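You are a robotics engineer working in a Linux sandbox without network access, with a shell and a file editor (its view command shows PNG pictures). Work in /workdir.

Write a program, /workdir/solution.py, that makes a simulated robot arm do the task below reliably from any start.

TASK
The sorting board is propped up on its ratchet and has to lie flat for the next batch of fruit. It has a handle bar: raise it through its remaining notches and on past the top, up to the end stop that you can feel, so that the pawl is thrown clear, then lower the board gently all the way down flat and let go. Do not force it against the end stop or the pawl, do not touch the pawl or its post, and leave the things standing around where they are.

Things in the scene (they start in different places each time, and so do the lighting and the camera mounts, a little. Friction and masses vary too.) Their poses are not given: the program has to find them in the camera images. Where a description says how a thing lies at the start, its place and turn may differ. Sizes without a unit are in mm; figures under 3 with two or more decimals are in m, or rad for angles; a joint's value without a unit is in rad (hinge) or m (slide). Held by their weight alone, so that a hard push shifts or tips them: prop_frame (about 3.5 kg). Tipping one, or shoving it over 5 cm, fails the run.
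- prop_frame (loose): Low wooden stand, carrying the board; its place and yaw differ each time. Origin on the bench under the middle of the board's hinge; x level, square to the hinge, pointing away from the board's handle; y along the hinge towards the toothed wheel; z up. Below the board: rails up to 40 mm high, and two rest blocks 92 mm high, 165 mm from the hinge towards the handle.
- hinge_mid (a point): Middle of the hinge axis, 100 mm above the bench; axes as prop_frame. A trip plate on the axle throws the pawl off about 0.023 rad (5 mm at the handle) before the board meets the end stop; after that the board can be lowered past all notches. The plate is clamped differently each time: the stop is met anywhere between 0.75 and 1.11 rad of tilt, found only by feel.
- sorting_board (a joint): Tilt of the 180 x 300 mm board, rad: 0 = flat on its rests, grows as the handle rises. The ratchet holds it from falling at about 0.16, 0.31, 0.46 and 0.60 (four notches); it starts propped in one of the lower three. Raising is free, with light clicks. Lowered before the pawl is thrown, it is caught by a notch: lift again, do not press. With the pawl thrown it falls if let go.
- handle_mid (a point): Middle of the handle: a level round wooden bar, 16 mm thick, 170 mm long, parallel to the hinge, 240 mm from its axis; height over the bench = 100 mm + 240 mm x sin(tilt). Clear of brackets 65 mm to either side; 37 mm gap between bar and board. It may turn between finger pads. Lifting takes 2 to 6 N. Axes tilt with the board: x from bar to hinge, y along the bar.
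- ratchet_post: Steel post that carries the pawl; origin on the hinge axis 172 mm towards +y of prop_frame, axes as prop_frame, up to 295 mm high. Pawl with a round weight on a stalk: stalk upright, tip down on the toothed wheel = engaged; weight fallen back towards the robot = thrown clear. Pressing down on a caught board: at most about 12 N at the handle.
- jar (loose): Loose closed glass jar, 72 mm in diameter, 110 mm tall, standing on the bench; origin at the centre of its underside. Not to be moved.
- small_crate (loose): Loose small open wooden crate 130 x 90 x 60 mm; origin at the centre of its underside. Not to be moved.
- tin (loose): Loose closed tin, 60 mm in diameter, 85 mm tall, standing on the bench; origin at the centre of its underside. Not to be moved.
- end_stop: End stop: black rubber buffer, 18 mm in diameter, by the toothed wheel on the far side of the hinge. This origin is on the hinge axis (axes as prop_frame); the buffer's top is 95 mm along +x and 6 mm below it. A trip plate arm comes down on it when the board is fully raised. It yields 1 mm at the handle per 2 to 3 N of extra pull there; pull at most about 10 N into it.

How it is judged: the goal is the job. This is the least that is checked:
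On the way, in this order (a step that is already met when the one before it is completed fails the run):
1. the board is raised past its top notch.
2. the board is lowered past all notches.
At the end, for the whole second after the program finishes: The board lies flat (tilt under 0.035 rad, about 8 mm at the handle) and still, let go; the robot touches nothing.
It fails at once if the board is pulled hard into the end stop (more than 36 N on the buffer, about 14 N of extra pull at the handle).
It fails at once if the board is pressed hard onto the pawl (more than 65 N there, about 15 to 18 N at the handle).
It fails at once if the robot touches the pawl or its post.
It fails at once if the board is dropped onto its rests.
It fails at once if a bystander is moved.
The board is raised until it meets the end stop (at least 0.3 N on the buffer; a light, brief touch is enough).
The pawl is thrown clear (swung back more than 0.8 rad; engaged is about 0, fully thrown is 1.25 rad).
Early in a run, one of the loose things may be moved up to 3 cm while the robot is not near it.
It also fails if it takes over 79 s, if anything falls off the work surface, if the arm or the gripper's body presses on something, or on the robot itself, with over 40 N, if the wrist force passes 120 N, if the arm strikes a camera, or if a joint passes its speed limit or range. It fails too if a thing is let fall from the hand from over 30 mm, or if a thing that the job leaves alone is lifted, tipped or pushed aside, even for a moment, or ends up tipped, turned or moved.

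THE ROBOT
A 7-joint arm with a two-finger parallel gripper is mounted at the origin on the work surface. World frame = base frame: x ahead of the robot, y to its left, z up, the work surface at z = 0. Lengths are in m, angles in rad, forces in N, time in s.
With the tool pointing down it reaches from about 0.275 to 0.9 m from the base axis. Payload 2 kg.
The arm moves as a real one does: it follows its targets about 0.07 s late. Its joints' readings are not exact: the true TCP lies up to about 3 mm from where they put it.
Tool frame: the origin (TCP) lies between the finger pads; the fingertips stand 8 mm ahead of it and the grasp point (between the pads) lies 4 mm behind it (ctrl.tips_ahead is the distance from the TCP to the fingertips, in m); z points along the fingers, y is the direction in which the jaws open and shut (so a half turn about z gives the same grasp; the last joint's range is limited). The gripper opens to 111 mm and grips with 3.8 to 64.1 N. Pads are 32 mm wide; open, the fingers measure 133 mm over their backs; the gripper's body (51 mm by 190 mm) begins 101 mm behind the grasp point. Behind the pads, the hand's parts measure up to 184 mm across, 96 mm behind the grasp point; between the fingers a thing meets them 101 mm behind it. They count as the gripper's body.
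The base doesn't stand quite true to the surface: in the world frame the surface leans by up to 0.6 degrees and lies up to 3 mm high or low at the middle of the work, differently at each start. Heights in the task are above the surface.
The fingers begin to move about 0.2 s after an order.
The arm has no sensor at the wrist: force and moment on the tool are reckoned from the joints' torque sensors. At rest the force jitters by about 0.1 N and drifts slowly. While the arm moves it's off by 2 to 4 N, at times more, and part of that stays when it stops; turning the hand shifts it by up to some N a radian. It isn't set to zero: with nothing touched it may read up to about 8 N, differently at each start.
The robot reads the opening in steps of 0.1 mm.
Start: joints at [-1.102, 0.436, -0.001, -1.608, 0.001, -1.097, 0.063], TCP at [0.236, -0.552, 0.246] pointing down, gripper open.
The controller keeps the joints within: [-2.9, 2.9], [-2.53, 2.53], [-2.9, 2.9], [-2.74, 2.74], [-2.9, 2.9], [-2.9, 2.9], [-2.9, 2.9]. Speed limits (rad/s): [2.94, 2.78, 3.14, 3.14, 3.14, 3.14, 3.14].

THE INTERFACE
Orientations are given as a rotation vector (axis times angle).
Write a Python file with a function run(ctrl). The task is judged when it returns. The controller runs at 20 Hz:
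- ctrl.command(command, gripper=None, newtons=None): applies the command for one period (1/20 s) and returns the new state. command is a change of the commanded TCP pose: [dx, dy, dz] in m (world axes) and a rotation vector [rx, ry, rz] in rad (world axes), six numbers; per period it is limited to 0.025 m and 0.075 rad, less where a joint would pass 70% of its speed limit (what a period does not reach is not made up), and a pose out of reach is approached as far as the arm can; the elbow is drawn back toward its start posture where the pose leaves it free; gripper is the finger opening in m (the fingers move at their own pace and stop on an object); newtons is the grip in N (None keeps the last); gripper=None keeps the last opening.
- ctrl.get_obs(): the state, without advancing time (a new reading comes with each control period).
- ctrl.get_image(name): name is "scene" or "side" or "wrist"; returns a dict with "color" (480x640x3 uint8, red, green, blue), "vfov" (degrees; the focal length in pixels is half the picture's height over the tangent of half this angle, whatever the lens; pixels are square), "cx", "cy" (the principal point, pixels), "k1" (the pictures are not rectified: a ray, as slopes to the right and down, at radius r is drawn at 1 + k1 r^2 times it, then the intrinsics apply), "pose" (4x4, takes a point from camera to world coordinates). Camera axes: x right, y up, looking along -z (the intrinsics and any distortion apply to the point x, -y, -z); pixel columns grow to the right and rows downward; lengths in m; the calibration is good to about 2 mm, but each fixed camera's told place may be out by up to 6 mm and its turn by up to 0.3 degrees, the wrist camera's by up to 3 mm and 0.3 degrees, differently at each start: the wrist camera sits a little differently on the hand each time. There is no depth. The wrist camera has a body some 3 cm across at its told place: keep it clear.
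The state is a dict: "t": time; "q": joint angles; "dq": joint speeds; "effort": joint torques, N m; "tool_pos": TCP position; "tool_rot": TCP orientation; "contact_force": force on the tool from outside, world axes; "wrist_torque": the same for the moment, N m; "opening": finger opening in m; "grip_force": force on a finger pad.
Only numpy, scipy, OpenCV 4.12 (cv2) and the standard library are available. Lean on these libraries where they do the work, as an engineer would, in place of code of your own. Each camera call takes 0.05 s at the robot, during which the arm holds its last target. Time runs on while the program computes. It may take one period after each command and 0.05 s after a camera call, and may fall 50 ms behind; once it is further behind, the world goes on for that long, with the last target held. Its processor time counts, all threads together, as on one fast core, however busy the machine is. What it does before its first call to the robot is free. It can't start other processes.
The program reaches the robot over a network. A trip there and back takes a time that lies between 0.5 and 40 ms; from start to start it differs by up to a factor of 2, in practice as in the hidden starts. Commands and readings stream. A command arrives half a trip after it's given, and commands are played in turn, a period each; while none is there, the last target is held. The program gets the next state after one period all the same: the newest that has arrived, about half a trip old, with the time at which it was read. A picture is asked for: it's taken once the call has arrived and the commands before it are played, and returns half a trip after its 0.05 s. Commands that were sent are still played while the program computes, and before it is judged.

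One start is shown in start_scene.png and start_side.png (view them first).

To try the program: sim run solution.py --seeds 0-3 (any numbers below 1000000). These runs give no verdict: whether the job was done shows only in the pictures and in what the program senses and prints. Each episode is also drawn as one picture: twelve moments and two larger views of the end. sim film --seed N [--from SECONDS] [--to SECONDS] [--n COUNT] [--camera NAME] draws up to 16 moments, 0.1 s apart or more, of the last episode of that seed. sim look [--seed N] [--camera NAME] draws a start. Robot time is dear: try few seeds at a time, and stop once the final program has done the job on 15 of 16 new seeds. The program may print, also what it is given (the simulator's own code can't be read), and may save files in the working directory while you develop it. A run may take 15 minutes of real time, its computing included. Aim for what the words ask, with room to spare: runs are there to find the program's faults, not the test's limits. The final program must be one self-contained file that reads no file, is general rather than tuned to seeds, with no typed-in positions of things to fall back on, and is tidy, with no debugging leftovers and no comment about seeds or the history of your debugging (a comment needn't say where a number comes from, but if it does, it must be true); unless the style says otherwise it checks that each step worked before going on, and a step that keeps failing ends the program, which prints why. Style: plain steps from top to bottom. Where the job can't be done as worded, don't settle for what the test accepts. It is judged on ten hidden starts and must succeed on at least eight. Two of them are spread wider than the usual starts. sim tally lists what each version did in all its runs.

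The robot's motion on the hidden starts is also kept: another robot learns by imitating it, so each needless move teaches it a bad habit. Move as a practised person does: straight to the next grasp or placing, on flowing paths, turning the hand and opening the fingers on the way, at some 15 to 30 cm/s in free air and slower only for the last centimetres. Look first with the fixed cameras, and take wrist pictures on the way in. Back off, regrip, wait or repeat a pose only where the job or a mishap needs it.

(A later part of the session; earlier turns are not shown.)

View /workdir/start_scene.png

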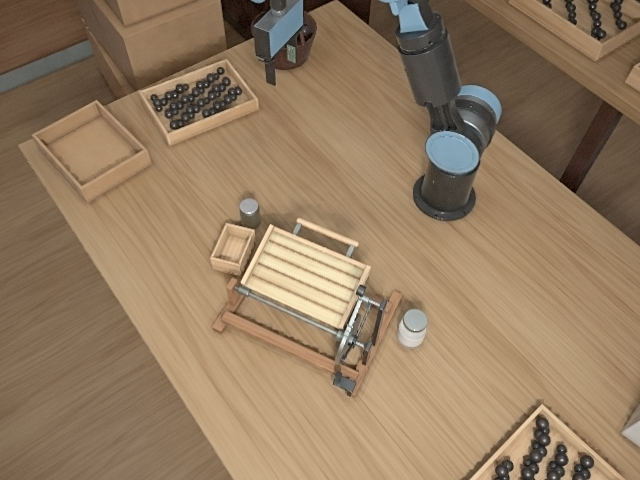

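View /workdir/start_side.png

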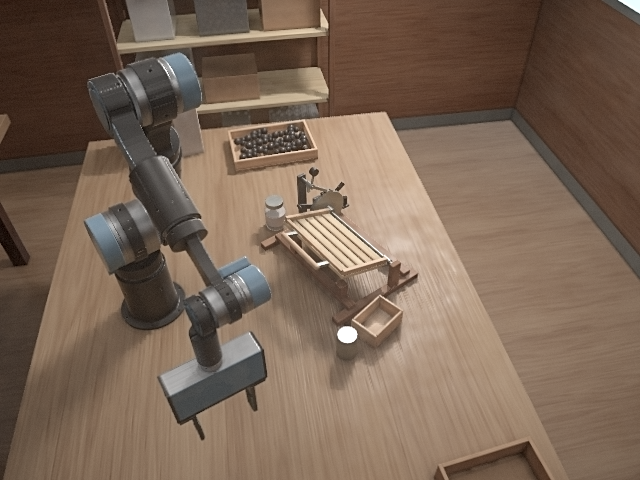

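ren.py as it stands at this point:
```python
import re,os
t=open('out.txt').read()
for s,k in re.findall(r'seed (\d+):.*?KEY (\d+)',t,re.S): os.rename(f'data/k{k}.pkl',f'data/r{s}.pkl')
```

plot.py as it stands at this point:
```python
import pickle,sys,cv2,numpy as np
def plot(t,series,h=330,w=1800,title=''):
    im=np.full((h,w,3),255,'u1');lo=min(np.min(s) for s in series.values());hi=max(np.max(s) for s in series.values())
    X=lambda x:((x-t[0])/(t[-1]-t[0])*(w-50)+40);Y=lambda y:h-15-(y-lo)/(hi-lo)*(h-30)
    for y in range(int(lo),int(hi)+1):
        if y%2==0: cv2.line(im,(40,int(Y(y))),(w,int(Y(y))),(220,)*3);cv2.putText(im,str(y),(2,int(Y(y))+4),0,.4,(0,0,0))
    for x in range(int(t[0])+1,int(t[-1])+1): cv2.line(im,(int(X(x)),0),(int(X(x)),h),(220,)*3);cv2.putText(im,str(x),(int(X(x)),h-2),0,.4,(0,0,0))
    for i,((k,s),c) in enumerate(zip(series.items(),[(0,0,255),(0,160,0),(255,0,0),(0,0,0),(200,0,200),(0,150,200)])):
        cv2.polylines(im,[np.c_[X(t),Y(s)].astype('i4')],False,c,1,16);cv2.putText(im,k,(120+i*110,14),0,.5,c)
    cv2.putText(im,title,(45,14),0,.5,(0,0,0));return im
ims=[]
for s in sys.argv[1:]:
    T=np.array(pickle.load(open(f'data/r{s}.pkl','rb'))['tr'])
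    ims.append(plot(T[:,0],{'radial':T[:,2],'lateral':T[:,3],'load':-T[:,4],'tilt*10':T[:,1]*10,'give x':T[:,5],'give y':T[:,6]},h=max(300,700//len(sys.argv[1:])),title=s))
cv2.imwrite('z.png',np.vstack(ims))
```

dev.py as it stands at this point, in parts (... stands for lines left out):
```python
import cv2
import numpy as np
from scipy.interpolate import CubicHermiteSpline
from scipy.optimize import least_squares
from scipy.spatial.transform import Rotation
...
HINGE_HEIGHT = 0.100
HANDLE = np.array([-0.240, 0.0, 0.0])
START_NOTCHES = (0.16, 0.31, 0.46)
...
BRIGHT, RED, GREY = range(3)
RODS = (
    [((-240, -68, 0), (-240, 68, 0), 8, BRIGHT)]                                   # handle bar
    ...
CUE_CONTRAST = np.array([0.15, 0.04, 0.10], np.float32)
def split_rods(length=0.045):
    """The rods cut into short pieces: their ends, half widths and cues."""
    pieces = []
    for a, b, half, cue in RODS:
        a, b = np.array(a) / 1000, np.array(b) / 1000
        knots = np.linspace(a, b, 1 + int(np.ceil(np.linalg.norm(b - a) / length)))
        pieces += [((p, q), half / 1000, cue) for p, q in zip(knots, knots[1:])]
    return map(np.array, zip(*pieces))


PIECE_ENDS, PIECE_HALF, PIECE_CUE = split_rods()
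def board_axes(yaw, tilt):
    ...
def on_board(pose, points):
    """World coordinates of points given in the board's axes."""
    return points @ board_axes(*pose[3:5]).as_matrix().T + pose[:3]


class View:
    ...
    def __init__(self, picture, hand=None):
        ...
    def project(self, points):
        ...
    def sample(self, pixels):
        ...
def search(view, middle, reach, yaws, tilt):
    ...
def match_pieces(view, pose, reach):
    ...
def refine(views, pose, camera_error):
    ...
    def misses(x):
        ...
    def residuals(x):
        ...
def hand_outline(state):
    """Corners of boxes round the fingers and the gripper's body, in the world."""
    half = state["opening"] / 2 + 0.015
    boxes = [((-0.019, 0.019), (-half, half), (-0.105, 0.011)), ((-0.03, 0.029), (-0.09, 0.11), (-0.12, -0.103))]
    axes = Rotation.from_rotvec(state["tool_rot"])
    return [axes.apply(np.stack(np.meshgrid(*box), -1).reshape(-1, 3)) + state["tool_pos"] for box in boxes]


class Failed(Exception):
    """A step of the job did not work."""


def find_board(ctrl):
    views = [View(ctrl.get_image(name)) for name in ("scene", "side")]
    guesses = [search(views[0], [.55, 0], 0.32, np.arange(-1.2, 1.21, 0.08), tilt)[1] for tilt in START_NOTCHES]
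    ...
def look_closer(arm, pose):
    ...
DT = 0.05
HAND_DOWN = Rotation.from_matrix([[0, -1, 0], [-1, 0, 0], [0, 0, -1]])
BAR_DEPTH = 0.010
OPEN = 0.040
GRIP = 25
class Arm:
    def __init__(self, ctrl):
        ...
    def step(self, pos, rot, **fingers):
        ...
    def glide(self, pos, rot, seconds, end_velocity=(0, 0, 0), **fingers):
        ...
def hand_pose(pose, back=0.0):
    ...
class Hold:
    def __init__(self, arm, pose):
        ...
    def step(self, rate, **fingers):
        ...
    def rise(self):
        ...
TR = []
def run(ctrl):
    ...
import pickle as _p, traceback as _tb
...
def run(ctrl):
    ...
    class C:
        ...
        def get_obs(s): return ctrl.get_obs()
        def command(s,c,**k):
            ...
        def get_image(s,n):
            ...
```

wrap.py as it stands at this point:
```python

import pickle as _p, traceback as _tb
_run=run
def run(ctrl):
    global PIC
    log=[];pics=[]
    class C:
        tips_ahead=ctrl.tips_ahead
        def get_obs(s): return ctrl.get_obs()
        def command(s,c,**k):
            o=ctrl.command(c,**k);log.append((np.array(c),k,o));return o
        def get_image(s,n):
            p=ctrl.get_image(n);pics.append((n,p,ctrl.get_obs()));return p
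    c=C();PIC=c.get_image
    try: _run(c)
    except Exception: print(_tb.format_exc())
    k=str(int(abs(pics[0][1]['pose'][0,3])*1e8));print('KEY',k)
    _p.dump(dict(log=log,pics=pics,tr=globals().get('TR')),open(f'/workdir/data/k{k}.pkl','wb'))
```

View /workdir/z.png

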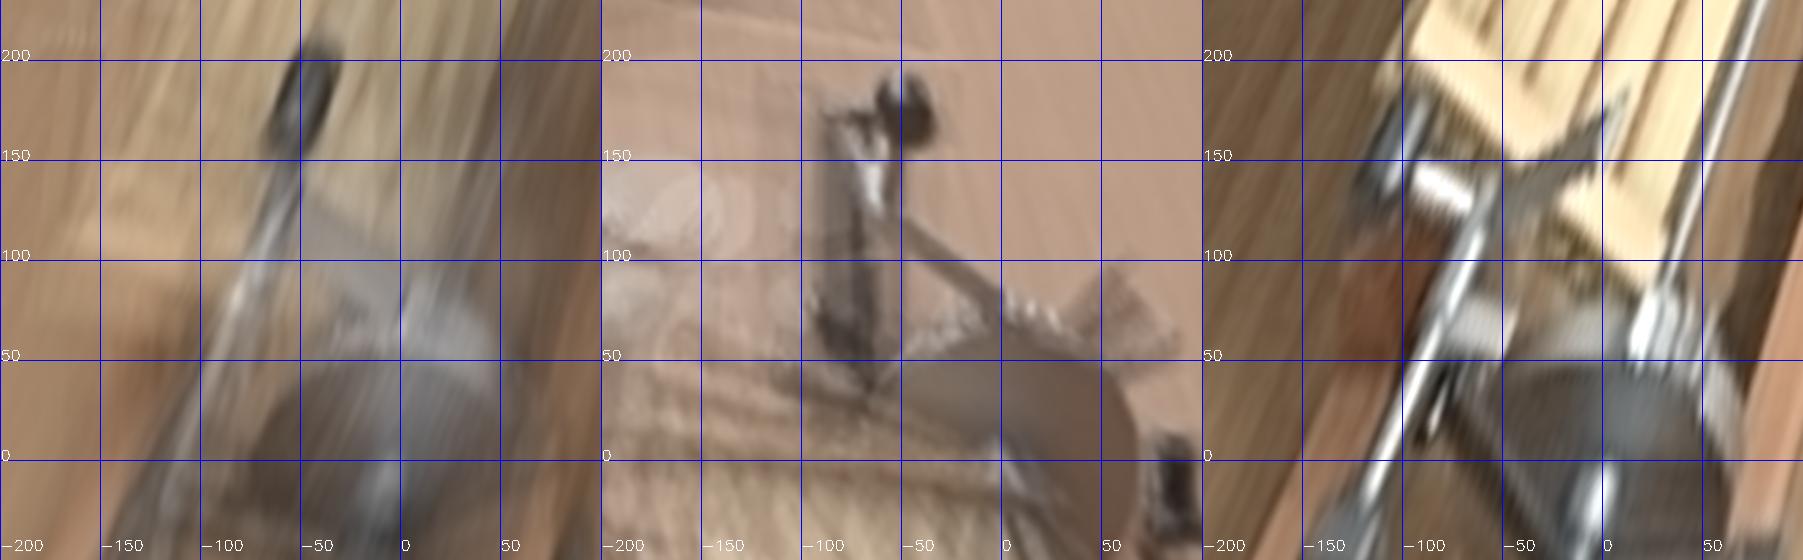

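```bash
cd /workdir; cat > solution.py <<'E'
"""Lays the sorting board flat: takes its handle, raises it to the end stop, which throws the pawl clear,
lowers it onto its rests and lets go. Lengths in m, angles in rad, forces in N."""
import cv2
import numpy as np
from scipy.interpolate import CubicHermiteSpline
from scipy.optimize import least_squares
from scipy.spatial.transform import Rotation

# The board. Its pose is (hinge x, hinge y, hinge z, yaw, tilt).
HINGE_HEIGHT = 0.100
HANDLE = np.array([-0.240, 0.0, 0.0])                  # in the board's axes
BAR_THICKNESS = 0.016
START_NOTCHES = (0.16, 0.31, 0.46)
TOP_NOTCH = 0.60
STOP_RANGE = (0.75, 1.11)
WEIGHT_ENGAGED = np.array([-0.048, 0.172, 0.177])      # the pawl's weight, in the stand's axes
WEIGHT_THROWN = np.array([-0.110, 0.172, 0.153])

# What the cameras look for: straight rods in the board's axes, each standing out in one colour cue.
# (one end, other end, half width, cue), in mm.
BRIGHT, RED, GREY = range(3)
RODS = (
    [((-240, -68, 0), (-240, 68, 0), 8, BRIGHT)]                                # handle bar
    + [((x, -125, 6), (x, 125, 6), 3, RED) for x in (-51, -86, -121, -156)]     # ribs
    + [((-190, y, 18), (-20, y, 18), 5, BRIGHT) for y in (-144, 144)]           # side rims
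    + [((-228, y, 0), (-202, y, 0), 6, GREY) for y in (-78, 78)]                # brackets
    + [((0, -125, 0), (0, 125, 0), 6, GREY)]                                    # axle
)
# The cues as mixes of log red, green and blue, scaled so that a clear contrast is about 1.
CUE_MIX = np.float32([[0, 1, 0], [1, -1, 0], [-1, 0, 1]]) / np.float32([[0.15], [0.04], [0.10]])
MIN_AGREEMENT = 0.6      # share of the visible rod pieces that a fitted pose must explain

# The hand.
PERIOD = 0.05
TRIES = 3
HAND_DOWN = Rotation.from_matrix([[0, -1, 0], [-1, 0, 0], [0, 0, -1]])   # jaws across the bar, camera away from the pawl
BAR_DEPTH = 0.010        # the bar is held this far behind the TCP
OPENING = 0.040          # lets one finger into the gap between bar and board
SOFT_GRIP, FIRM_GRIP = 5, 25
LOOK_FAR, LOOK_NEAR = 0.12, 0.05     # wrist pictures are taken this far short of the grasp

# Tilting the board: rad/s, and rad/s^2.
SWING_RATE, FEEL_RATE, CREEP_RATE = 0.65, 0.075, 0.02
SWING_ACCELERATION = 1.5
STOP_FORCE, REST_FORCE, JAM_FORCE = 5.5, 5.0, 10.0


class Failed(Exception):
    """A step of the job did not work."""


# ---------------------------------------------------------------- seeing

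def split_rods(length=0.045):
    """The rods cut into short pieces: their ends, half widths and cues."""
    pieces = []
    for a, b, half, cue in RODS:
        a, b = np.array(a) / 1000, np.array(b) / 1000
        knots = np.linspace(a, b, 1 + int(np.ceil(np.linalg.norm(b - a) / length)))
        pieces += [((p, q), half / 1000, cue) for p, q in zip(knots, knots[1:])]
    return map(np.array, zip(*pieces))


PIECE_ENDS, PIECE_HALF, PIECE_CUE = split_rods()


def board_axes(yaw, tilt):
    return Rotation.from_euler("ZY", [yaw, tilt])


def on_board(pose, points):
    """World coordinates of points given in the board's axes."""
    return points @ board_axes(*pose[3:5]).as_matrix().T + pose[:3]


def on_stand(pose, points):
    """World coordinates of points given in the stand's axes, from the middle of the hinge."""
    return on_board([*pose[:4], 0], points)


class View:
    """One picture: its camera model and its colour cues, which are NaN behind the `hidden` boxes."""

    def __init__(self, picture, hidden=()):
        self.axes, self.eye = picture["pose"][:3, :3], picture["pose"][:3, 3]
        self.focal = picture["color"].shape[0] / 2 / np.tan(np.radians(picture["vfov"]) / 2)
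        self.centre, self.k1 = np.array([picture["cx"], picture["cy"]]), picture["k1"]
        smooth = cv2.GaussianBlur(picture["color"].astype(np.float32), (0, 0), 0.8)
        self.cues = cv2.transform(cv2.log(smooth + 6), CUE_MIX)
        for corners in hidden:
            cv2.fillConvexPoly(self.cues, cv2.convexHull(self.project(corners).astype(np.int32)), (np.nan,) * 3)

    def project(self, points):
        local = (points - self.eye) @ self.axes
        slope = local[..., :2] * [1, -1] / -local[..., 2:]
        return self.centre + self.focal * slope * (1 + self.k1 * (slope ** 2).sum(-1, keepdims=True))

    def sample(self, pixels):
        rows = pixels.reshape(len(pixels), -1, 2).astype(np.float32)
        values = cv2.remap(self.cues, rows, None, cv2.INTER_LINEAR, borderValue=(np.nan,) * 3)
        return values.reshape(*pixels.shape[:-1], 3)

    def onto_level(self, rays, height):
        """Where rays from the camera meet the level plane at `height`."""
        return self.eye + rays * (height - self.eye[2]) / rays[..., 2:]


def level_grid(middle, height, steps):
    return np.stack(np.broadcast_arrays(middle[0] + steps, middle[1] + steps[:, None], height), -1)


def search(view, middle, reach, yaws, tilt):
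    """Rough pose at one tilt, with the board's middle within `reach` of `middle`:
    template matching on the picture as it would look from above."""
    cell, rim = 0.004, 42
    middle = np.array([*middle[:2], HINGE_HEIGHT + board_axes(0, tilt).apply(HANDLE / 2)[2]])
    count = int(reach / cell) + rim
    steps = np.arange(-count, count + 1) * cell
    top = view.sample(view.project(level_grid(middle, middle[2], steps)))
    seen, top = np.isfinite(top).astype(np.float32), np.nan_to_num(top)
    surround = cv2.GaussianBlur(top, (0, 0), 3) / (cv2.GaussianBlur(seen, (0, 0), 3) + 1e-6)
    ridges = cv2.GaussianBlur(np.tanh(top - surround) * seen, (0, 0), 0.8)

    found = []
    for yaw in yaws:
        pose = np.array([*(middle - board_axes(yaw, tilt).apply(HANDLE / 2)), yaw, tilt])
        ends = view.onto_level(on_board(pose, PIECE_ENDS) - view.eye, middle[2]) - middle
        template = np.zeros((2 * rim + 1, 2 * rim + 1, 3), np.float32)
        for (a, b), cue in zip(np.rint(ends[..., :2] / cell + rim).astype(int), PIECE_CUE):
            cv2.line(template, a, b, np.eye(3)[cue])
        _, score, _, (column, row) = cv2.minMaxLoc(cv2.matchTemplate(ridges, template, cv2.TM_CCORR))
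        pose[:2] += steps[column + rim], steps[row + rim]
        found.append((score / template.sum(), pose))
    return max(found, key=lambda entry: entry[0])[1]


def match_pieces(view, pose, reach):
    """Looks across each rod piece, up to `reach` to either side, for the band that it makes in its cue.
    Returns the bands' pixels, the directions across them, their m per pixel and their contrasts (NaN if hidden)."""
    world = on_board(pose, PIECE_ENDS)
    a, b = view.project(world).transpose(1, 0, 2)
    across = (b - a)[:, ::-1] * [1, -1] / np.linalg.norm(b - a, axis=1, keepdims=True)
    scale = (view.eye - world.mean(1)) @ view.axes[:, 2] / view.focal
    blur = np.maximum(0.002, 1.3 * scale)
    outside, inside = PIECE_HALF + blur, (PIECE_HALF - blur).clip(0)
    taps = np.stack([-outside, -inside, inside, outside], 1)
    shifts = np.linspace(-reach, reach, 33)
    offsets = (shifts[:, None] + taps[:, None]) / scale[:, None, None]         # piece, shift, tap
    pixels = np.linspace(a, b, 8, axis=1)[:, None, None] + offsets[..., None, None] * across[:, None, None, None]
    values = view.sample(pixels)[np.arange(len(a)), ..., PIECE_CUE].mean(-1)
    left, right = values[..., 1] - values[..., 0], values[..., 2] - values[..., 3]
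    band = (left + right) / 2 - abs(left - right) / 4
    shift = shifts[np.nan_to_num(band).argmax(1)]
    return (a + b) / 2 + across * (shift / scale)[:, None], across, scale, band.max(1)


def refine(views, guess, camera_error):
    """Fits the pose to the rods in the views, along with a shift for each camera, whose place is
    uncertain by `camera_error`. Returns the share of the visible rod pieces that agree, and the pose."""
    middles = PIECE_ENDS.mean(1)

    def misses(x):
        world = on_board(x, middles)
        return np.concatenate([((view.project(world + shift) - pixel) * across).sum(1) * scale
                               for view, shift, (pixel, across, scale, _) in zip(views, x[5:].reshape(-1, 3), matches)])

    def residuals(x):
        return np.r_[np.nan_to_num(contrast).clip(0, 1) * np.arcsinh(misses(x) / 0.001),
                     (x[:5] - guess) / [0.05, 0.05, 0.002, 0.2, 0.004], x[5:] / camera_error]

    x = np.r_[guess, np.zeros(3 * len(views))]
    for reach in (0.015, 0.008, 0.004):
        matches = [match_pieces(view, x[:5] + [*shift, 0, 0], reach) for view, shift in zip(views, x[5:].reshape(-1, 3))]
        contrast = np.concatenate([match[3] for match in matches])
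        x = least_squares(residuals, x, x_scale=0.01, ftol=1e-2, max_nfev=8).x
    agreeing = (abs(misses(x)) < 0.002) & (contrast > 0.3)
    return agreeing.sum() / max(np.isfinite(contrast).sum(), 8), x[:5]


def best_fit(fits):
    return max(fits, key=lambda fit: fit[0])


def find_board(ctrl):
    """The board's pose from the two fixed cameras."""
    for _ in range(TRIES):
        scene, side = View(ctrl.get_image("scene")), View(ctrl.get_image("side"))
        middle = scene.onto_level(-scene.axes[:, 2], HINGE_HEIGHT)
        guesses = [search(scene, middle, 0.32, np.linspace(-1.2, 1.2, 31), tilt) for tilt in START_NOTCHES]
        agreement, pose = best_fit(refine([scene, side], guess, 0.005) for guess in guesses)
        if agreement > MIN_AGREEMENT - 0.1:
            return pose
    raise Failed("the fixed cameras do not show the board")


def hand_boxes(state):
    """Corners, in the world, of boxes round the fingers and the gripper's body."""
    half = state["opening"] / 2 + 0.015
    boxes = [((-0.019, 0.019), (-half, half), (-0.105, 0.011)), ((-0.03, 0.029), (-0.09, 0.11), (-0.12, -0.103))]
    axes = Rotation.from_rotvec(state["tool_rot"])
    return [axes.apply(np.stack(np.meshgrid(*box), -1).reshape(-1, 3)) + state["tool_pos"] for box in boxes]


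def look_closer(ctrl, pose):
    """The pose corrected by a wrist picture (the stand may have been moved), or None if that does not show the board."""
    view = View(ctrl.get_image("wrist"), hand_boxes(ctrl.get_obs()))
    middle, yaws = on_board(pose, HANDLE / 2), pose[3] + np.linspace(-0.16, 0.16, 5)
    for tilt in sorted(START_NOTCHES, key=lambda notch: abs(notch - pose[4])):
        agreement, fitted = refine([view], search(view, middle, 0.05, yaws, tilt), 0.002)
        if agreement > MIN_AGREEMENT:
            return fitted
    return None


def pawl_seen_thrown(ctrl, pose):
    """Whether the scene camera shows steel where the thrown pawl's weight lies, and none where the engaged one's does."""
    view = View(ctrl.get_image("scene"))
    spots = [on_stand(pose, weight) for weight in (WEIGHT_THROWN, WEIGHT_ENGAGED)]
    patches = [view.sample(view.project(level_grid(spot, spot[2], np.linspace(-0.012, 0.012, 9)))) for spot in spots]
    thrown, engaged = (np.percentile(patch[..., GREY], 75) for patch in patches)
    return thrown - engaged > 1.0


# ---------------------------------------------------------------- moving

class Arm:
    """Keeps the commanded TCP pose and the newest state."""

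    def __init__(self, ctrl):
        self.ctrl, self.state = ctrl, ctrl.get_obs()
        self.pos, self.rot = np.array(self.state["tool_pos"]), Rotation.from_rotvec(self.state["tool_rot"])
        self.velocity = np.zeros(3)

    def step(self, pos, rot, **fingers):
        self.state = self.ctrl.command(np.r_[pos - self.pos, (rot * self.rot.inv()).as_rotvec()], **fingers)
        self.velocity, self.pos, self.rot = (pos - self.pos) / PERIOD, pos, rot

    def glide(self, pos, rot, seconds, end_speed=0.0, **fingers):
        """Flows on to a pose, passing it at `end_speed` along the fingers. Stops and returns False if it meets something."""
        velocities = np.array([self.velocity, rot.apply([0, 0, end_speed])])
        path = CubicHermiteSpline([0, 1], [self.pos, pos], velocities * seconds)
        start, turn = self.rot, (rot * self.rot.inv()).as_rotvec()
        free_force = self.state["contact_force"]
        for s in np.linspace(0, 1, round(seconds / PERIOD) + 1)[1:]:
            self.step(path(s), Rotation.from_rotvec(turn * s * s * (3 - 2 * s)) * start, **fingers)
            if np.linalg.norm(self.state["contact_force"] - free_force) > JAM_FORCE:
                self.step(np.array(self.state["tool_pos"]), self.rot)
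                self.velocity = np.zeros(3)
                return False
            free_force = 0.8 * free_force + 0.2 * self.state["contact_force"]
        return True

    def withdraw(self, distance):
        """Backs off along the fingers."""
        return self.glide(self.pos - self.rot.apply([0, 0, distance]), self.rot, 0.4 + distance / 0.25)


def hand_pose(pose, short=0.0):
    """TCP pose for holding the handle, or `short` of that along the fingers. The hand turns with the board
    as far as the arm comfortably allows; the bar turns between the pads for the rest."""
    distance = np.linalg.norm(on_stand(pose, HANDLE)[:2])
    lean = 0.65 * pose[4] - np.interp(distance, [0.38, 0.52], [0.0, 0.2])
    rot = board_axes(pose[3], lean) * HAND_DOWN
    return on_board(pose, HANDLE) + rot.apply([0, 0, BAR_DEPTH - short]), rot


class Swing:
    """Carries the handle on its arc about the hinge, giving way to forces across the arc."""

    def __init__(self, arm, pose):
        self.arm, self.pose, self.rate = arm, pose.copy(), 0.0
        self.free_force = arm.state["contact_force"]
        self.force, self.give = np.zeros(3), np.zeros(3)       # in the board's axes
        self.pulls = []                                        # the hand's pull along the arc, period by period

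    @property
    def tilt(self):
        return self.pose[4]

    def step(self, rate=0.0, **fingers):
        self.rate += np.clip(rate - self.rate, -SWING_ACCELERATION * PERIOD, SWING_ACCELERATION * PERIOD)
        self.pose[4] += self.rate * PERIOD
        self.give += [3e-5, 1.5e-5, 0] * (self.force - self.force.clip(-2, 2))
        axes, (pos, rot) = board_axes(*self.pose[3:]), hand_pose(self.pose)
        self.arm.step(pos + axes.apply(self.give), rot, **fingers)
        self.force = axes.inv().apply(self.arm.state["contact_force"] - self.free_force)
        self.pulls.append(-self.force[2])

    def extra_pull(self, periods):
        """How much harder the hand pulls than it did over the last `periods`; negative if it bears down."""
        return self.pulls[-1] - np.median(self.pulls[-periods:-3])

    def holds_bar(self):
        state = self.arm.state
        return abs(state["opening"] - BAR_THICKNESS) < 0.002 and state["grip_force"] > SOFT_GRIP / 2


def pace(room, slow):
    """The rate from which the swing can ease down to `slow` within `room` rad."""
    return min(SWING_RATE, np.sqrt(slow ** 2 + 1.4 * SWING_ACCELERATION * max(room, 0)))


# ---------------------------------------------------------------- the steps

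def reach_handle(arm, pose):
    """Brings the open fingers round the bar, looking twice on the way in. Returns the board's pose, or None."""
    pos, rot = hand_pose(pose, LOOK_FAR)
    seconds = 0.6 + np.linalg.norm(pos - arm.pos) / 0.28
    if not arm.glide(pos, rot, seconds, 0.10, gripper=OPENING, newtons=SOFT_GRIP):
        return None
    pose = look_closer(arm.ctrl, pose)
    if pose is None or not arm.glide(*hand_pose(pose, LOOK_NEAR), 0.75, 0.07):
        return None
    pose = look_closer(arm.ctrl, pose)
    if pose is None or not arm.glide(*hand_pose(pose), 0.9):
        return None
    return pose


def close_on_bar(arm, pose):
    """Closes softly, letting the hand centre itself on the bar, then grips. Returns the swing, or None."""
    for opening in (0.030, 0.025, 0.021):      # the fingers start late: meanwhile the force reading settles
        arm.step(arm.pos, arm.rot, gripper=opening)
    swing = Swing(arm, pose)
    for opening in np.linspace(0.018, 0.009, 4):
        swing.step(gripper=opening)
    for _ in range(40):
        swing.step(gripper=0.0)
        if swing.holds_bar():
            swing.step(newtons=FIRM_GRIP)
            return swing
    return None


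def take_handle(arm):
    for _ in range(TRIES):
        pose = reach_handle(arm, find_board(arm.ctrl))
        swing = None if pose is None else close_on_bar(arm, pose)
        if swing is not None:
            return swing
        open_fingers(arm)
        arm.withdraw(LOOK_FAR)
    raise Failed("could not take hold of the handle")


def raise_to_stop(swing):
    """Swings up through the notches, then feels on for the end stop, easing off as the buffer builds up force."""
    feel_from = STOP_RANGE[0] - 0.06
    while swing.tilt < STOP_RANGE[1] + 0.08:
        extra = swing.extra_pull(30)
        if not swing.holds_bar():
            raise Failed("the bar slipped from the fingers while the board was raised")
        if swing.tilt < feel_from:
            if extra > JAM_FORCE + 4:
                raise Failed("the board jams below the end stop")
            swing.step(pace(feel_from - swing.tilt, FEEL_RATE))
        elif extra < STOP_FORCE:
            swing.step(FEEL_RATE * np.interp(extra, [1.5, 4.0], [1.0, 0.4]))
        else:
            swing.rate = 0.0
            return
    raise Failed("no end stop was felt")


def lower(swing, pawl_thrown):
    """Lowers the board until something bears it, and returns whether that is its rests.
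    Unless the pawl is known to be thrown, it creeps past the top notch, where the pawl would catch it."""
    start = swing.tilt
    while swing.tilt > -0.05:
        in_doubt = not pawl_thrown and swing.tilt > TOP_NOTCH - 0.03
        room = swing.tilt - (TOP_NOTCH + 0.03 if in_doubt else 0.025)
        swing.step(-pace(room, CREEP_RATE))
        if not swing.holds_bar():
            raise Failed("the bar slipped from the fingers while the board was lowered")
        off_buffer = swing.tilt < start - 0.08
        if off_buffer and -swing.extra_pull(10) > (REST_FORCE if room < 0 else JAM_FORCE):
            swing.pose[4] -= 2 * swing.rate * PERIOD       # takes back what the lagging arm has yet to press
            swing.rate = 0.0
            swing.step()
            return swing.tilt < START_NOTCHES[0] / 2
    raise Failed("the board did not meet its rests")


def open_fingers(arm):
    for _ in range(30):
        arm.step(arm.pos, arm.rot, gripper=OPENING)
        if arm.state["opening"] > OPENING - 0.01:
            return
    raise Failed("the fingers do not open")


def lay_board_flat(ctrl):
    arm = Arm(ctrl)
    swing = take_handle(arm)
    for _ in range(TRIES):
        raise_to_stop(swing)
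        if lower(swing, pawl_seen_thrown(ctrl, swing.pose)):
            break
    else:
        raise Failed("the pawl keeps catching the board")
    open_fingers(arm)
    if not arm.withdraw(0.07):
        raise Failed("the hand met something as it left the handle")


def run(ctrl):
    try:
        lay_board_flat(ctrl)
        print("The board lies flat.")
    except Failed as why:
        print("Stopped:", why)
E
cat > wrap.py <<'E'

import pickle as _p, traceback as _tb
TR=[];MSG=[]
_run=run;_step=Swing.step;_refine=refine;_raise=raise_to_stop;_lower=lower
def step(self,*a,**k):
    _step(self,*a,**k);s=self.arm.state
    TR.append([s['t'],self.pose[4],*self.force,*self.give[:2]*1e3,s['opening']*1e3,s['grip_force']])
Swing.step=step
def refine(v,g,e):
    a,p=_refine(v,g,e);MSG.append((len(v),a,p));return a,p
def raise_to_stop(s):
    _raise(s);print('stop',round(s.tilt,3),'t',round(s.arm.state['t'],2),'extra',np.round(np.array(s.pulls[-8:])-np.median(s.pulls[-30:-3]),1))
def lower(s,seen):
    r=_lower(s,seen);print('seen',seen,'down',round(s.tilt,4),'t',round(s.arm.state['t'],2),'give',(s.give[:2]*1e3).round(1));return r
def run(ctrl):
    log=[];pics=[]
    class C:
        tips_ahead=ctrl.tips_ahead
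        def get_obs(s): return ctrl.get_obs()
        def command(s,c,**k):
            o=ctrl.command(c,**k);log.append((np.array(c),k,o));return o
        def get_image(s,n):
            p=ctrl.get_image(n);pics.append((n,p,ctrl.get_obs()));return p
    try: _run(C())
    except Exception: print(_tb.format_exc())
    print('fixed',[round(float(a),2) for n,a,p in MSG if n==2],max([m for m in MSG if m[0]==2],key=lambda m:m[1])[2].round(3))
    for n,a,p in MSG:
        if n==1: print('wrist',round(a,2),p.round(3),on_board(p,HANDLE).round(4))
    k=str(int(abs(pics[0][1]['pose'][0,3])*1e8));print('KEY',k)
    _p.dump(dict(log=log,pics=pics,tr=TR,msg=MSG),open(f'/workdir/data/k{k}.pkl','wb'))
E
cat > go.sh <<'E'
cat solution.py wrap.py > dev.py; sim run dev.py --seeds $1 > out.txt; grep -v -e KEY -e printed: out.txt | sed 's/(forces smoothed.*limit)//'; python3 ren.py
E
sh go.sh 7-9; python3 plot.py 7 8 9
```

View /workdir/z.png

```text
seed 7: ran (19.07 s, 0.68 s of it while the program computed)
  peaks : {'wrist_N': 16.31, 'joint_speed': 0.42}
    stop 1.133 t 13.46 extra [1.3 2.3 2.8 3.8 4.4 5.3 5.5 6. ]
    seen True down 0.0064 t 16.69 give [-2.4 -1.4]
    The board lies flat.
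    fixed [0.77, 0.64, 0.23] [ 0.604 -0.018  0.1   -0.574  0.161]
    wrist 0.87 [ 0.61  -0.018  0.101 -0.564  0.161] [0.4102 0.1084 0.1398]
    wrist 0.89 [ 0.61  -0.02   0.101 -0.57   0.16 ] [0.4109 0.1074 0.1389]
seed 8: ran (16.41 s, 0.62 s of it while the program computed)
  peaks : {'wrist_N': 25.25, 'joint_speed': 0.34}
    stop 0.985 t 10.56 extra [1.1 1.8 3.1 4.1 4.7 5.1 5.4 6.1]
    seen False down 0.9325 t 11.03 give [-1.5 -0.5]
    Stopped: no end stop was felt
    fixed [0.52, 0.58, 0.77] [ 0.643 -0.091  0.1   -0.308  0.463]
    wrist 0.9 [ 0.64  -0.084  0.101 -0.295  0.46 ] [ 0.4343 -0.0218  0.2071]
    wrist 0.89 [ 0.64  -0.087  0.101 -0.301  0.46 ] [ 0.4343 -0.0229  0.2075]
seed 9: ran (13.52 s, 0.63 s of it while the program computed)
  peaks : {'wrist_N': 13.77, 'joint_speed': 0.23}
    stop 0.846 t 8.74 extra [1.  2.4 3.6 4.6 4.8 5.1 5.5 5.9]
    seen False down 0.7936 t 9.22 give [ 1.4 -1.7]
    stop 0.855 t 10.32 extra [3.1 4.  4.9 5.1 5.1 5.3 5.5 5.7]
    seen False down 0.8028 t 10.78 give [ 1.  -1.8]
    stop 0.86 t 11.73 extra [2.8 3.3 3.7 4.1 4.3 4.9 5.3 5.6]
    seen False down 0.8074 t 12.2 give [ 1.6 -1.9]
    Stopped: the pawl keeps catching the board
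    fixed [0.49, 0.86, 0.57] [0.648 0.051 0.1   0.634 0.31 ]
    wrist 1.0 [0.653 0.048 0.099 0.657 0.31 ] [ 0.4716 -0.0912  0.1722]
    wrist 0.82 [0.674 0.018 0.099 0.667 0.31 ] [ 0.4949 -0.1233  0.1724]
seed 7 drawn, picture: /workdir/pics/film_27_7.png
seed 8 drawn, picture: /workdir/pics/film_27_8.png
seed 9 drawn, picture: /workdir/pics/film_27_9.png
3 run
```

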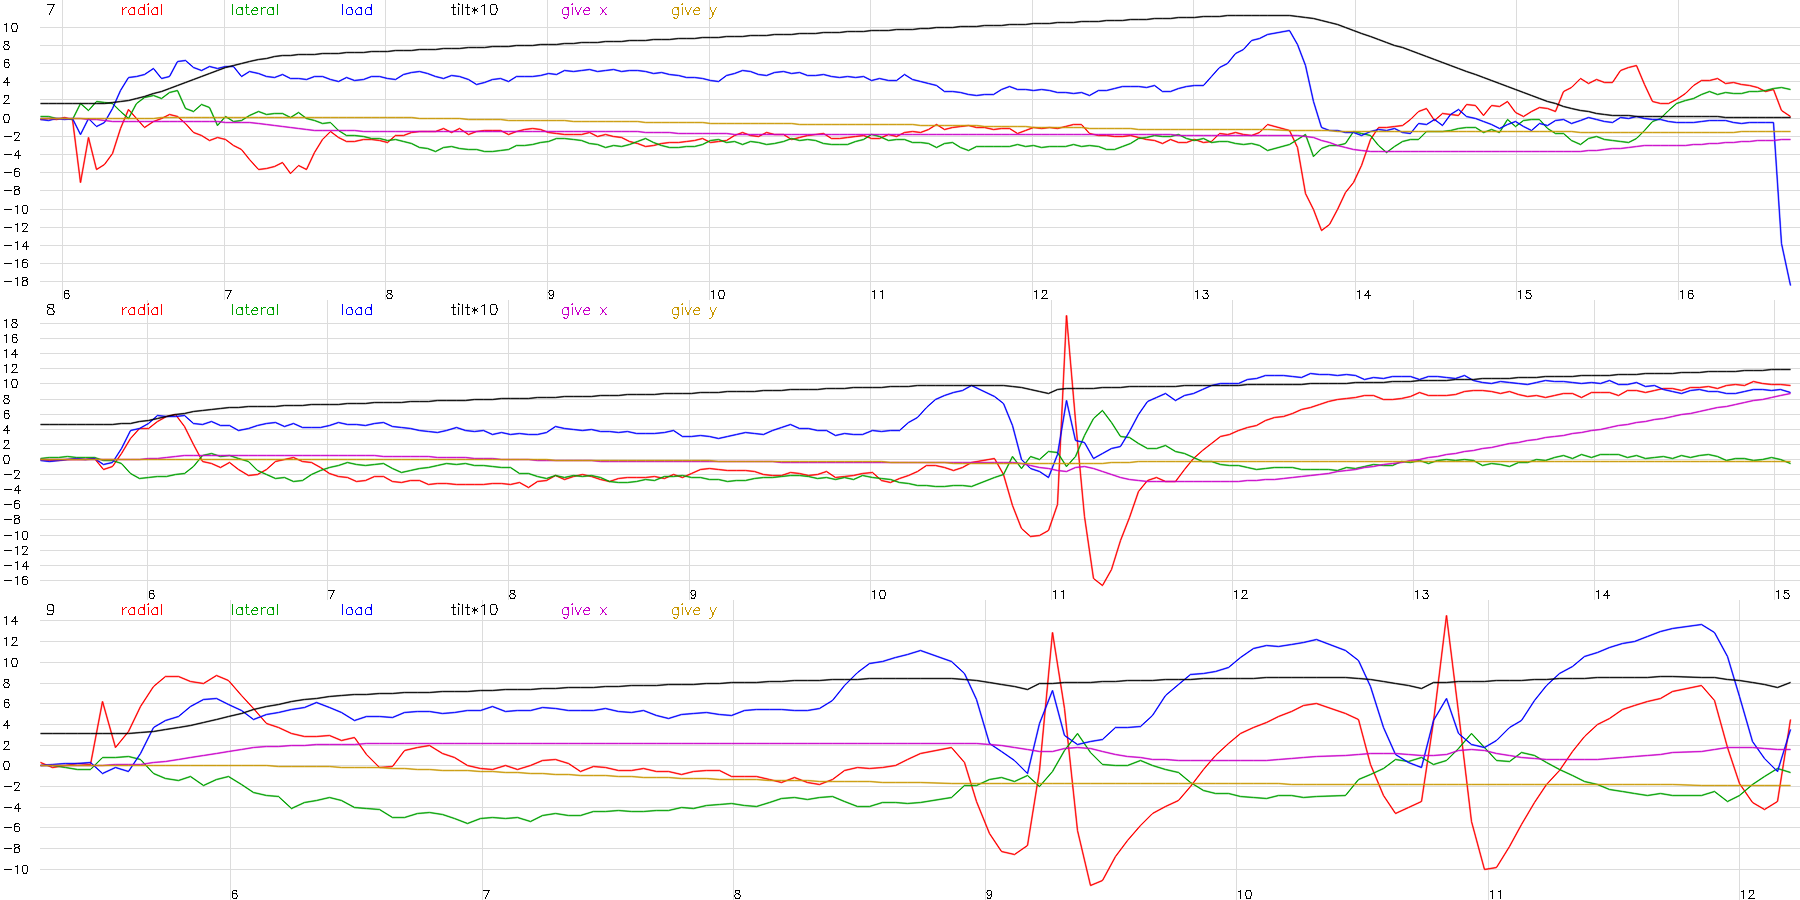

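```bash
cd /workdir; sim film --seed 8 --from 9.5 --to 15.2 --n 6 --camera side; cat > tp2.py <<'E'
from solution import *
import pickle,sys
T=[]
for s in sys.argv[1:]:
    d=pickle.load(open(f'data/r{s}.pkl','rb'));pose=d['msg'][-1][2]
    row=[]
    for pic in [p for n,p,_ in d['pics'] if n=='scene'][:2]:
        v=View(pic);spots=[on_stand(pose,w) for w in (WEIGHT_THROWN,WEIGHT_ENGAGED)]
        pa=[v.sample(v.project(level_grid(sp,sp[2],np.linspace(-.012,.012,9)))) for sp in spots]
        print(s,[[round(float(np.percentile(p[...,GREY],75)),1),round(float(np.percentile(p[...,BRIGHT],25)),1)] for p in pa])
        c=v.project(spots[0]).astype(int);o=c-30
        for im in (pic['color'][...,::-1],cv2.cvtColor(np.clip((v.cues[...,GREY]+8)*28,0,255).astype('u1'),8)):
            im=cv2.resize(im[o[1]:o[1]+60,o[0]:o[0]+60],None,fx=5,fy=5,interpolation=cv2.INTER_CUBIC)
            for sp in spots: cv2.circle(im,((v.project(sp)-o+.5)*5).astype(int),25,(255,0,0))
            row.append(im)
    row.append(cv2.resize([p for n,p,_ in d['pics'] if n=='wrist'][1]['color'][...,::-1],(400,300)))
    T.append(np.hstack(row))
cv2.imwrite('z.png',np.vstack(T))
E
python3 tp2.py 7 8 9; ls -t pics | head -1
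```

View /workdir/z.png

```text
picture: /workdir/pics/part_0_8.png
7 [[-3.4, 33.0], [-2.5, 28.2]]
7 [[-1.9, 28.9], [-3.1, 30.7]]
8 [[-3.8, 28.9], [-1.3, 25.4]]
8 [[-3.2, 26.3], [-3.7, 27.2]]
9 [[-3.5, 32.9], [-3.1, 34.1]]
9 [[-3.3, 33.7], [-3.2, 34.1]]
part_0_8.png
```

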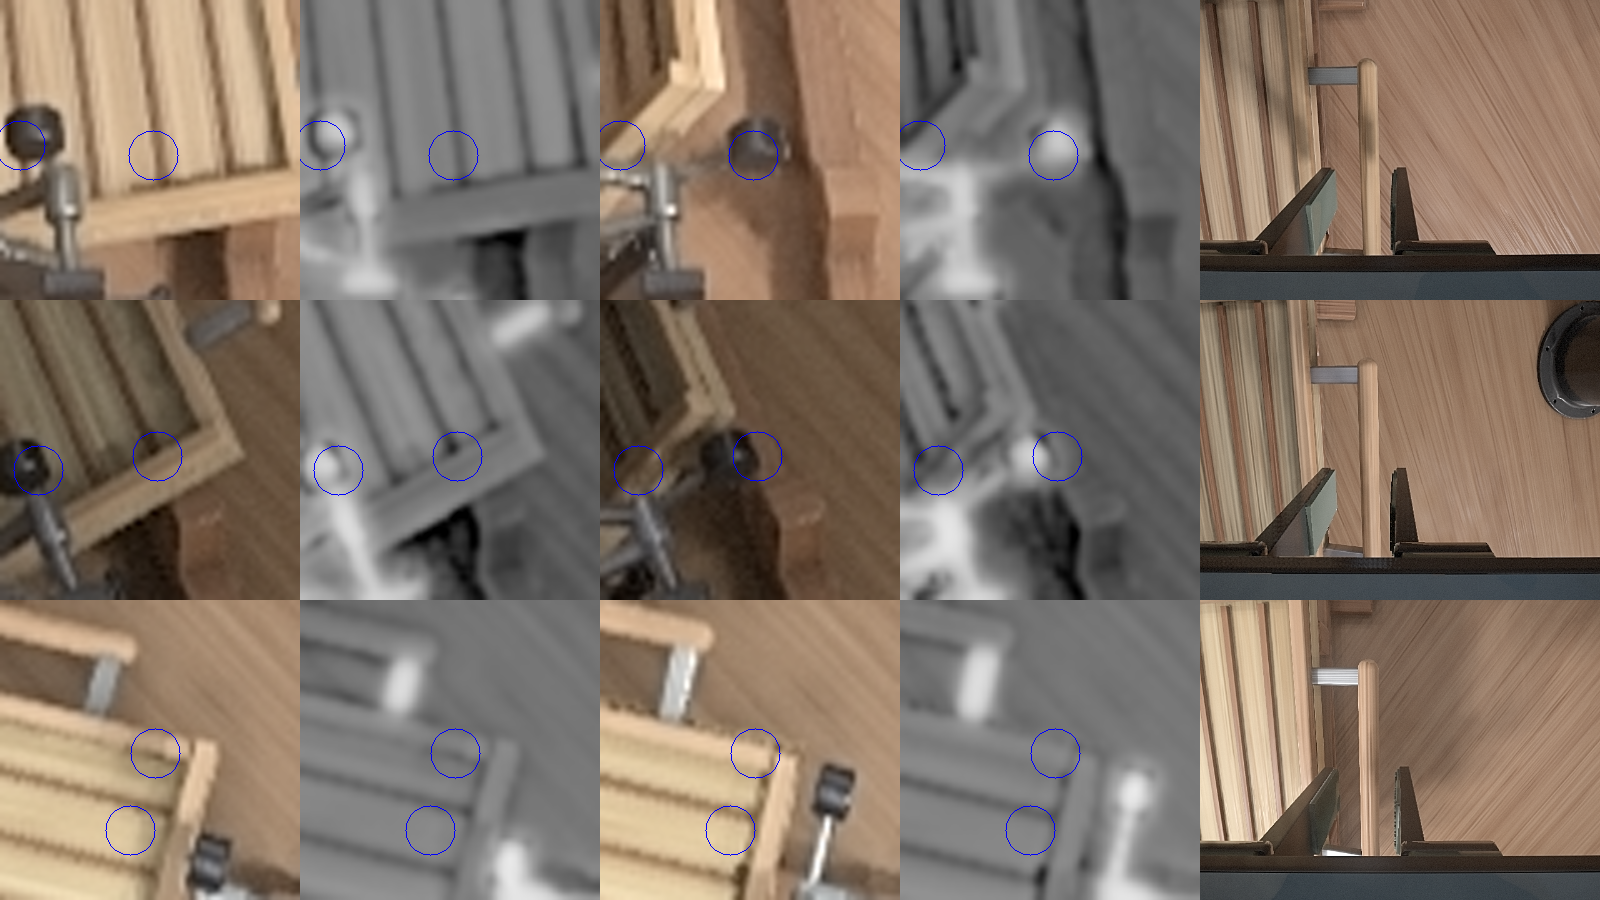

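View /workdir/pics/part_0_8.png

```bash
cd /workdir; cat > tw.py <<'E'
import solution as S
from solution import *
import pickle,sys
rng=np.random.default_rng(0)
class C:
    def __init__(s,p,o): s.p,s.o=p,o
    def get_image(s,n): return s.p
    def get_obs(s): return s.o
for s in sys.argv[1:]:
    d=pickle.load(open(f'data/r{s}.pkl','rb'));W=[(p,o) for n,p,o in d['pics'] if n=='wrist'][:2]
    ref=[m for m in d['msg'] if m[0]==1][0][2]
    for k,(p,o) in enumerate(W):
        E=[]
        for i in range(25):
            a=rng.uniform(0,6.3);g=ref+np.r_[np.cos(a),np.sin(a),0,0,0]*rng.uniform(0,.035)+[0,0,0,rng.uniform(-.1,.1),0]
            f=look_closer(C(p,o),g)
            E.append(np.full(4,np.nan) if f is None else np.r_[board_axes(ref[3],0).inv().apply(on_board(f,HANDLE)-on_board(ref,HANDLE))*1e3,(f[3]-ref[3])*1e3])
        E=np.array(E);v=View(p,hand_boxes(o))
        wrong=[round(float(refine([v],search(v,on_board(ref,HANDLE/2),.05,ref[3]+np.linspace(-.16,.16,5),t),.002)[0]),2) for t in START_NOTCHES]
        print(s,k,'none',np.isnan(E[:,0]).sum(),'bad',(abs(E[:,:3]).max(1)>8).sum(),'med',np.nanmedian(E,0).round(1),'max',np.nanmax(abs(E),0).round(1),ref[4].round(2),wrong)
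E
python3 tw.py 7 8 9
```

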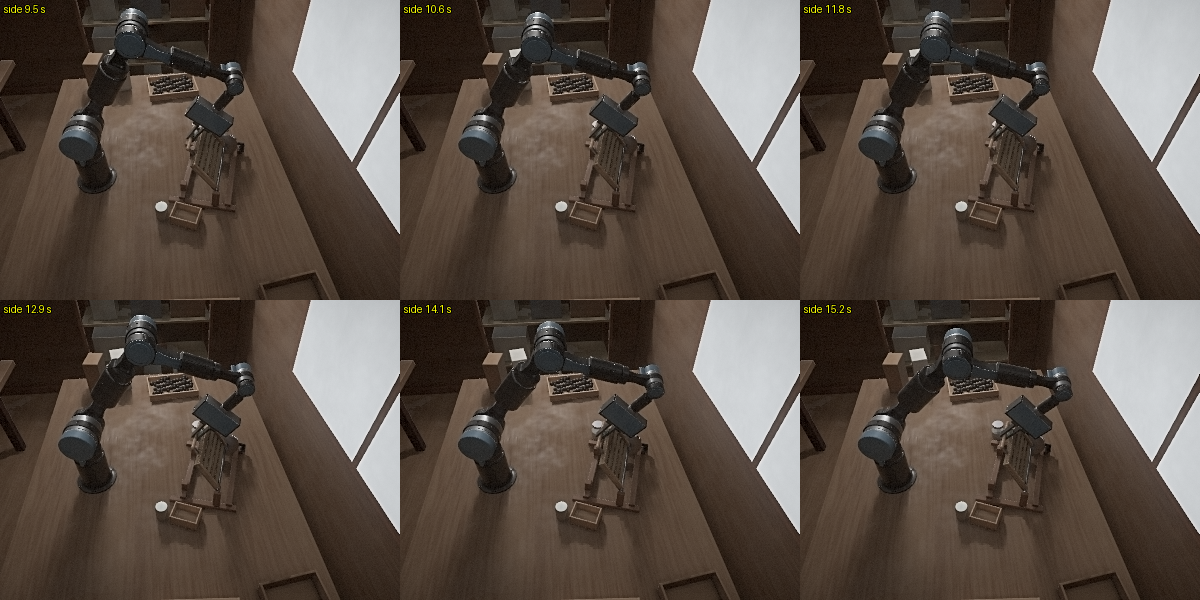

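```text
7 0 none 0 bad 0 med [ 0.1 -0.1 -0.1  0.3] max [0.2 0.2 0.2 1. ] 0.16 [0.87, 0.93, 0.5]
7 1 none 0 bad 2 med [ 1.1 -0.6 -0.9 -6.4] max [ 1.3 68.5  1.   8.3] 0.16 [0.89, 0.89, 0.5]
8 0 none 0 bad 0 med [-0.  -0.1 -0.   0.7] max [0.1 0.2 0.2 1.5] 0.46 [0.54, 0.68, 0.9]
8 1 none 0 bad 3 med [ 0.3 -1.1  0.4 -6.3] max [ 0.4 64.4  0.8  7.7] 0.46 [0.53, 0.53, 0.89]
9 0 none 0 bad 1 med [ 0.   0.   0.2 -0.9] max [ 0.3 40.8  0.3  6.9] 0.31 [0.74, 0.95, 0.55]
9 1 none 0 bad 7 med [-1.2 -0.4  0.2  6.5] max [ 1.3 62.7  0.3 13.4] 0.31 [0.83, 0.82, 0.82]
```

```bash
cd /workdir; python3 - <<'E'
s=open('solution.py').read()
def rep(a,b):
    global s
    assert s.count(a)==1,a
    s=s.replace(a,b)
rep("""        for (a, b), cue in zip(np.rint(ends[..., :2] / cell + rim).astype(int), PIECE_CUE):
            cv2.line(template, a, b, np.eye(3)[cue])""","""        for (a, b), cue, weight in zip(np.rint(ends[..., :2] / cell + rim).astype(int), PIECE_CUE, PIECE_WEIGHT):
            cv2.line(template, a, b, np.eye(3)[cue] * weight)""")
rep("""# (one end, other end, half width, cue), in mm.""","""# (one end, other end, half width, cue, weight in the search), in mm.
# The short brackets weigh more because they tell the place along the bar.""")
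rep("8, BRIGHT)]   ","8, BRIGHT, 2)]   ");rep("3, RED)","3, RED, 1)");rep("5, BRIGHT)","5, BRIGHT, 1)");rep("6, GREY) for","6, GREY, 6) for");rep("6, GREY)]","6, GREY, 1)]")
rep("their ends, half widths and cues","their ends, half widths, cues and weights")
rep("for a, b, half, cue in RODS","for a, b, half, cue, weight in RODS");rep("half / 1000, cue)","half / 1000, cue, weight)")
rep("PIECE_CUE = split","PIECE_CUE, PIECE_WEIGHT = split")
rep("""    def residuals(x):
        return np.r_[np.nan_to_num(contrast).clip(0, 1) * np.arcsinh(misses(x) / 0.001),
                     (x[:5] - guess) / [0.05, 0.05, 0.002, 0.2, 0.004], x[5:] / camera_error]
""","""    def strains(x):
        return np.r_[(x[:5] - guess) / [0.05, 0.05, 0.0025, 0.2, 0.003], x[5:] / camera_error]

    def residuals(x):
        return np.r_[np.nan_to_num(contrast).clip(0, 1) * np.arcsinh(misses(x) / 0.001), strains(x)]
""")
rep("return agreeing.sum() / max(np.isfinite(contrast).sum(), 8), x[:5]","return agreeing.sum() / max(np.isfinite(contrast).sum(), 8) - 0.01 * (strains(x) ** 2).sum(), x[:5]")
rep("""Returns the share of the visible rod pieces that agree, and the pose.\"\"\"""","""Returns a score and the pose. The score is the share of the visible
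    rod pieces that agree, less a penalty for straying from the known height, notch and camera places.\"\"\"""")
open('solution.py','w').write(s)
E
python3 tw.py 7 8 9; cat > tf.py <<'E'
from solution import *
import pickle,sys
for f in sys.argv[1:]:
    d=pickle.load(open(f'data/{f}.pkl','rb'))
    V=[View(d['scene']),View(d['side'])] if f[0]=='s' else [View(p[1]) for p in d['pics'][:2]]
    m=V[0].onto_level(-V[0].axes[:,2],.1)
    r=[refine(V,search(V[0],m,.32,np.linspace(-1.2,1.2,31),t),.005) for t in START_NOTCHES]
    print(f,np.round([a for a,_ in r],2),best_fit(r)[1].round(3))
E
python3 tf.py s{0..11}
```

```text
7 0 none 0 bad 0 med [-0.2 -0.1  0.5  0.5] max [0.4 0.2 0.6 1.3] 0.16 [0.86, 0.89, 0.33]
7 1 none 0 bad 0 med [ 1.1 -0.6 -0.7 -6.2] max [1.2 0.7 0.9 8.5] 0.16 [0.87, 0.87, 0.5]
8 0 none 0 bad 0 med [-0.1 -0.1  0.1  0.5] max [0.2 0.4 0.3 1.6] 0.46 [0.51, 0.65, 0.9]
8 1 none 0 bad 0 med [ 0.2 -1.1  0.8 -6.5] max [0.4 1.2 0.9 7.7] 0.46 [0.8, 0.89, 0.89]
9 0 none 0 bad 0 med [ 0.1  0.1 -0.2 -0.9] max [0.3 0.3 0.3 7.8] 0.31 [0.73, 0.94, 0.59]
9 1 none 0 bad 0 med [-1.1 -0.4 -0.1  6. ] max [1.1 0.5 0.2 6.8] 0.31 [0.9, 1.0, 1.0]
s0 [0.3  0.36 0.83] [ 0.665 -0.032  0.101  0.061  0.46 ]
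s1 [0.85 0.29 0.29] [ 0.696 -0.057  0.099  0.17   0.161]
s2 [0.51 0.79 0.39] [ 0.663 -0.016  0.101  0.112  0.309]
s3 [0.87 0.31 0.36] [ 0.714 -0.101  0.1    0.164  0.158]
s4 [0.55 0.84 0.44] [ 0.631 -0.017  0.101 -0.207  0.312]
s5 [0.84 0.23 0.31] [0.654 0.158 0.102 0.364 0.159]
s6 [0.39 0.31 0.8 ] [0.71  0.028 0.1   0.071 0.46 ]
s7 [0.77 0.45 0.22] [ 0.604 -0.019  0.1   -0.574  0.161]
s8 [0.48 0.52 0.71] [ 0.644 -0.091  0.1   -0.308  0.462]
s9 [0.28 0.85 0.45] [0.648 0.051 0.1   0.634 0.31 ]
s10 [0.58 0.84 0.49] [ 0.658  0.026  0.1   -0.19   0.313]
s11 [0.9  0.65 0.41] [ 0.678 -0.055  0.1   -0.221  0.161]
```

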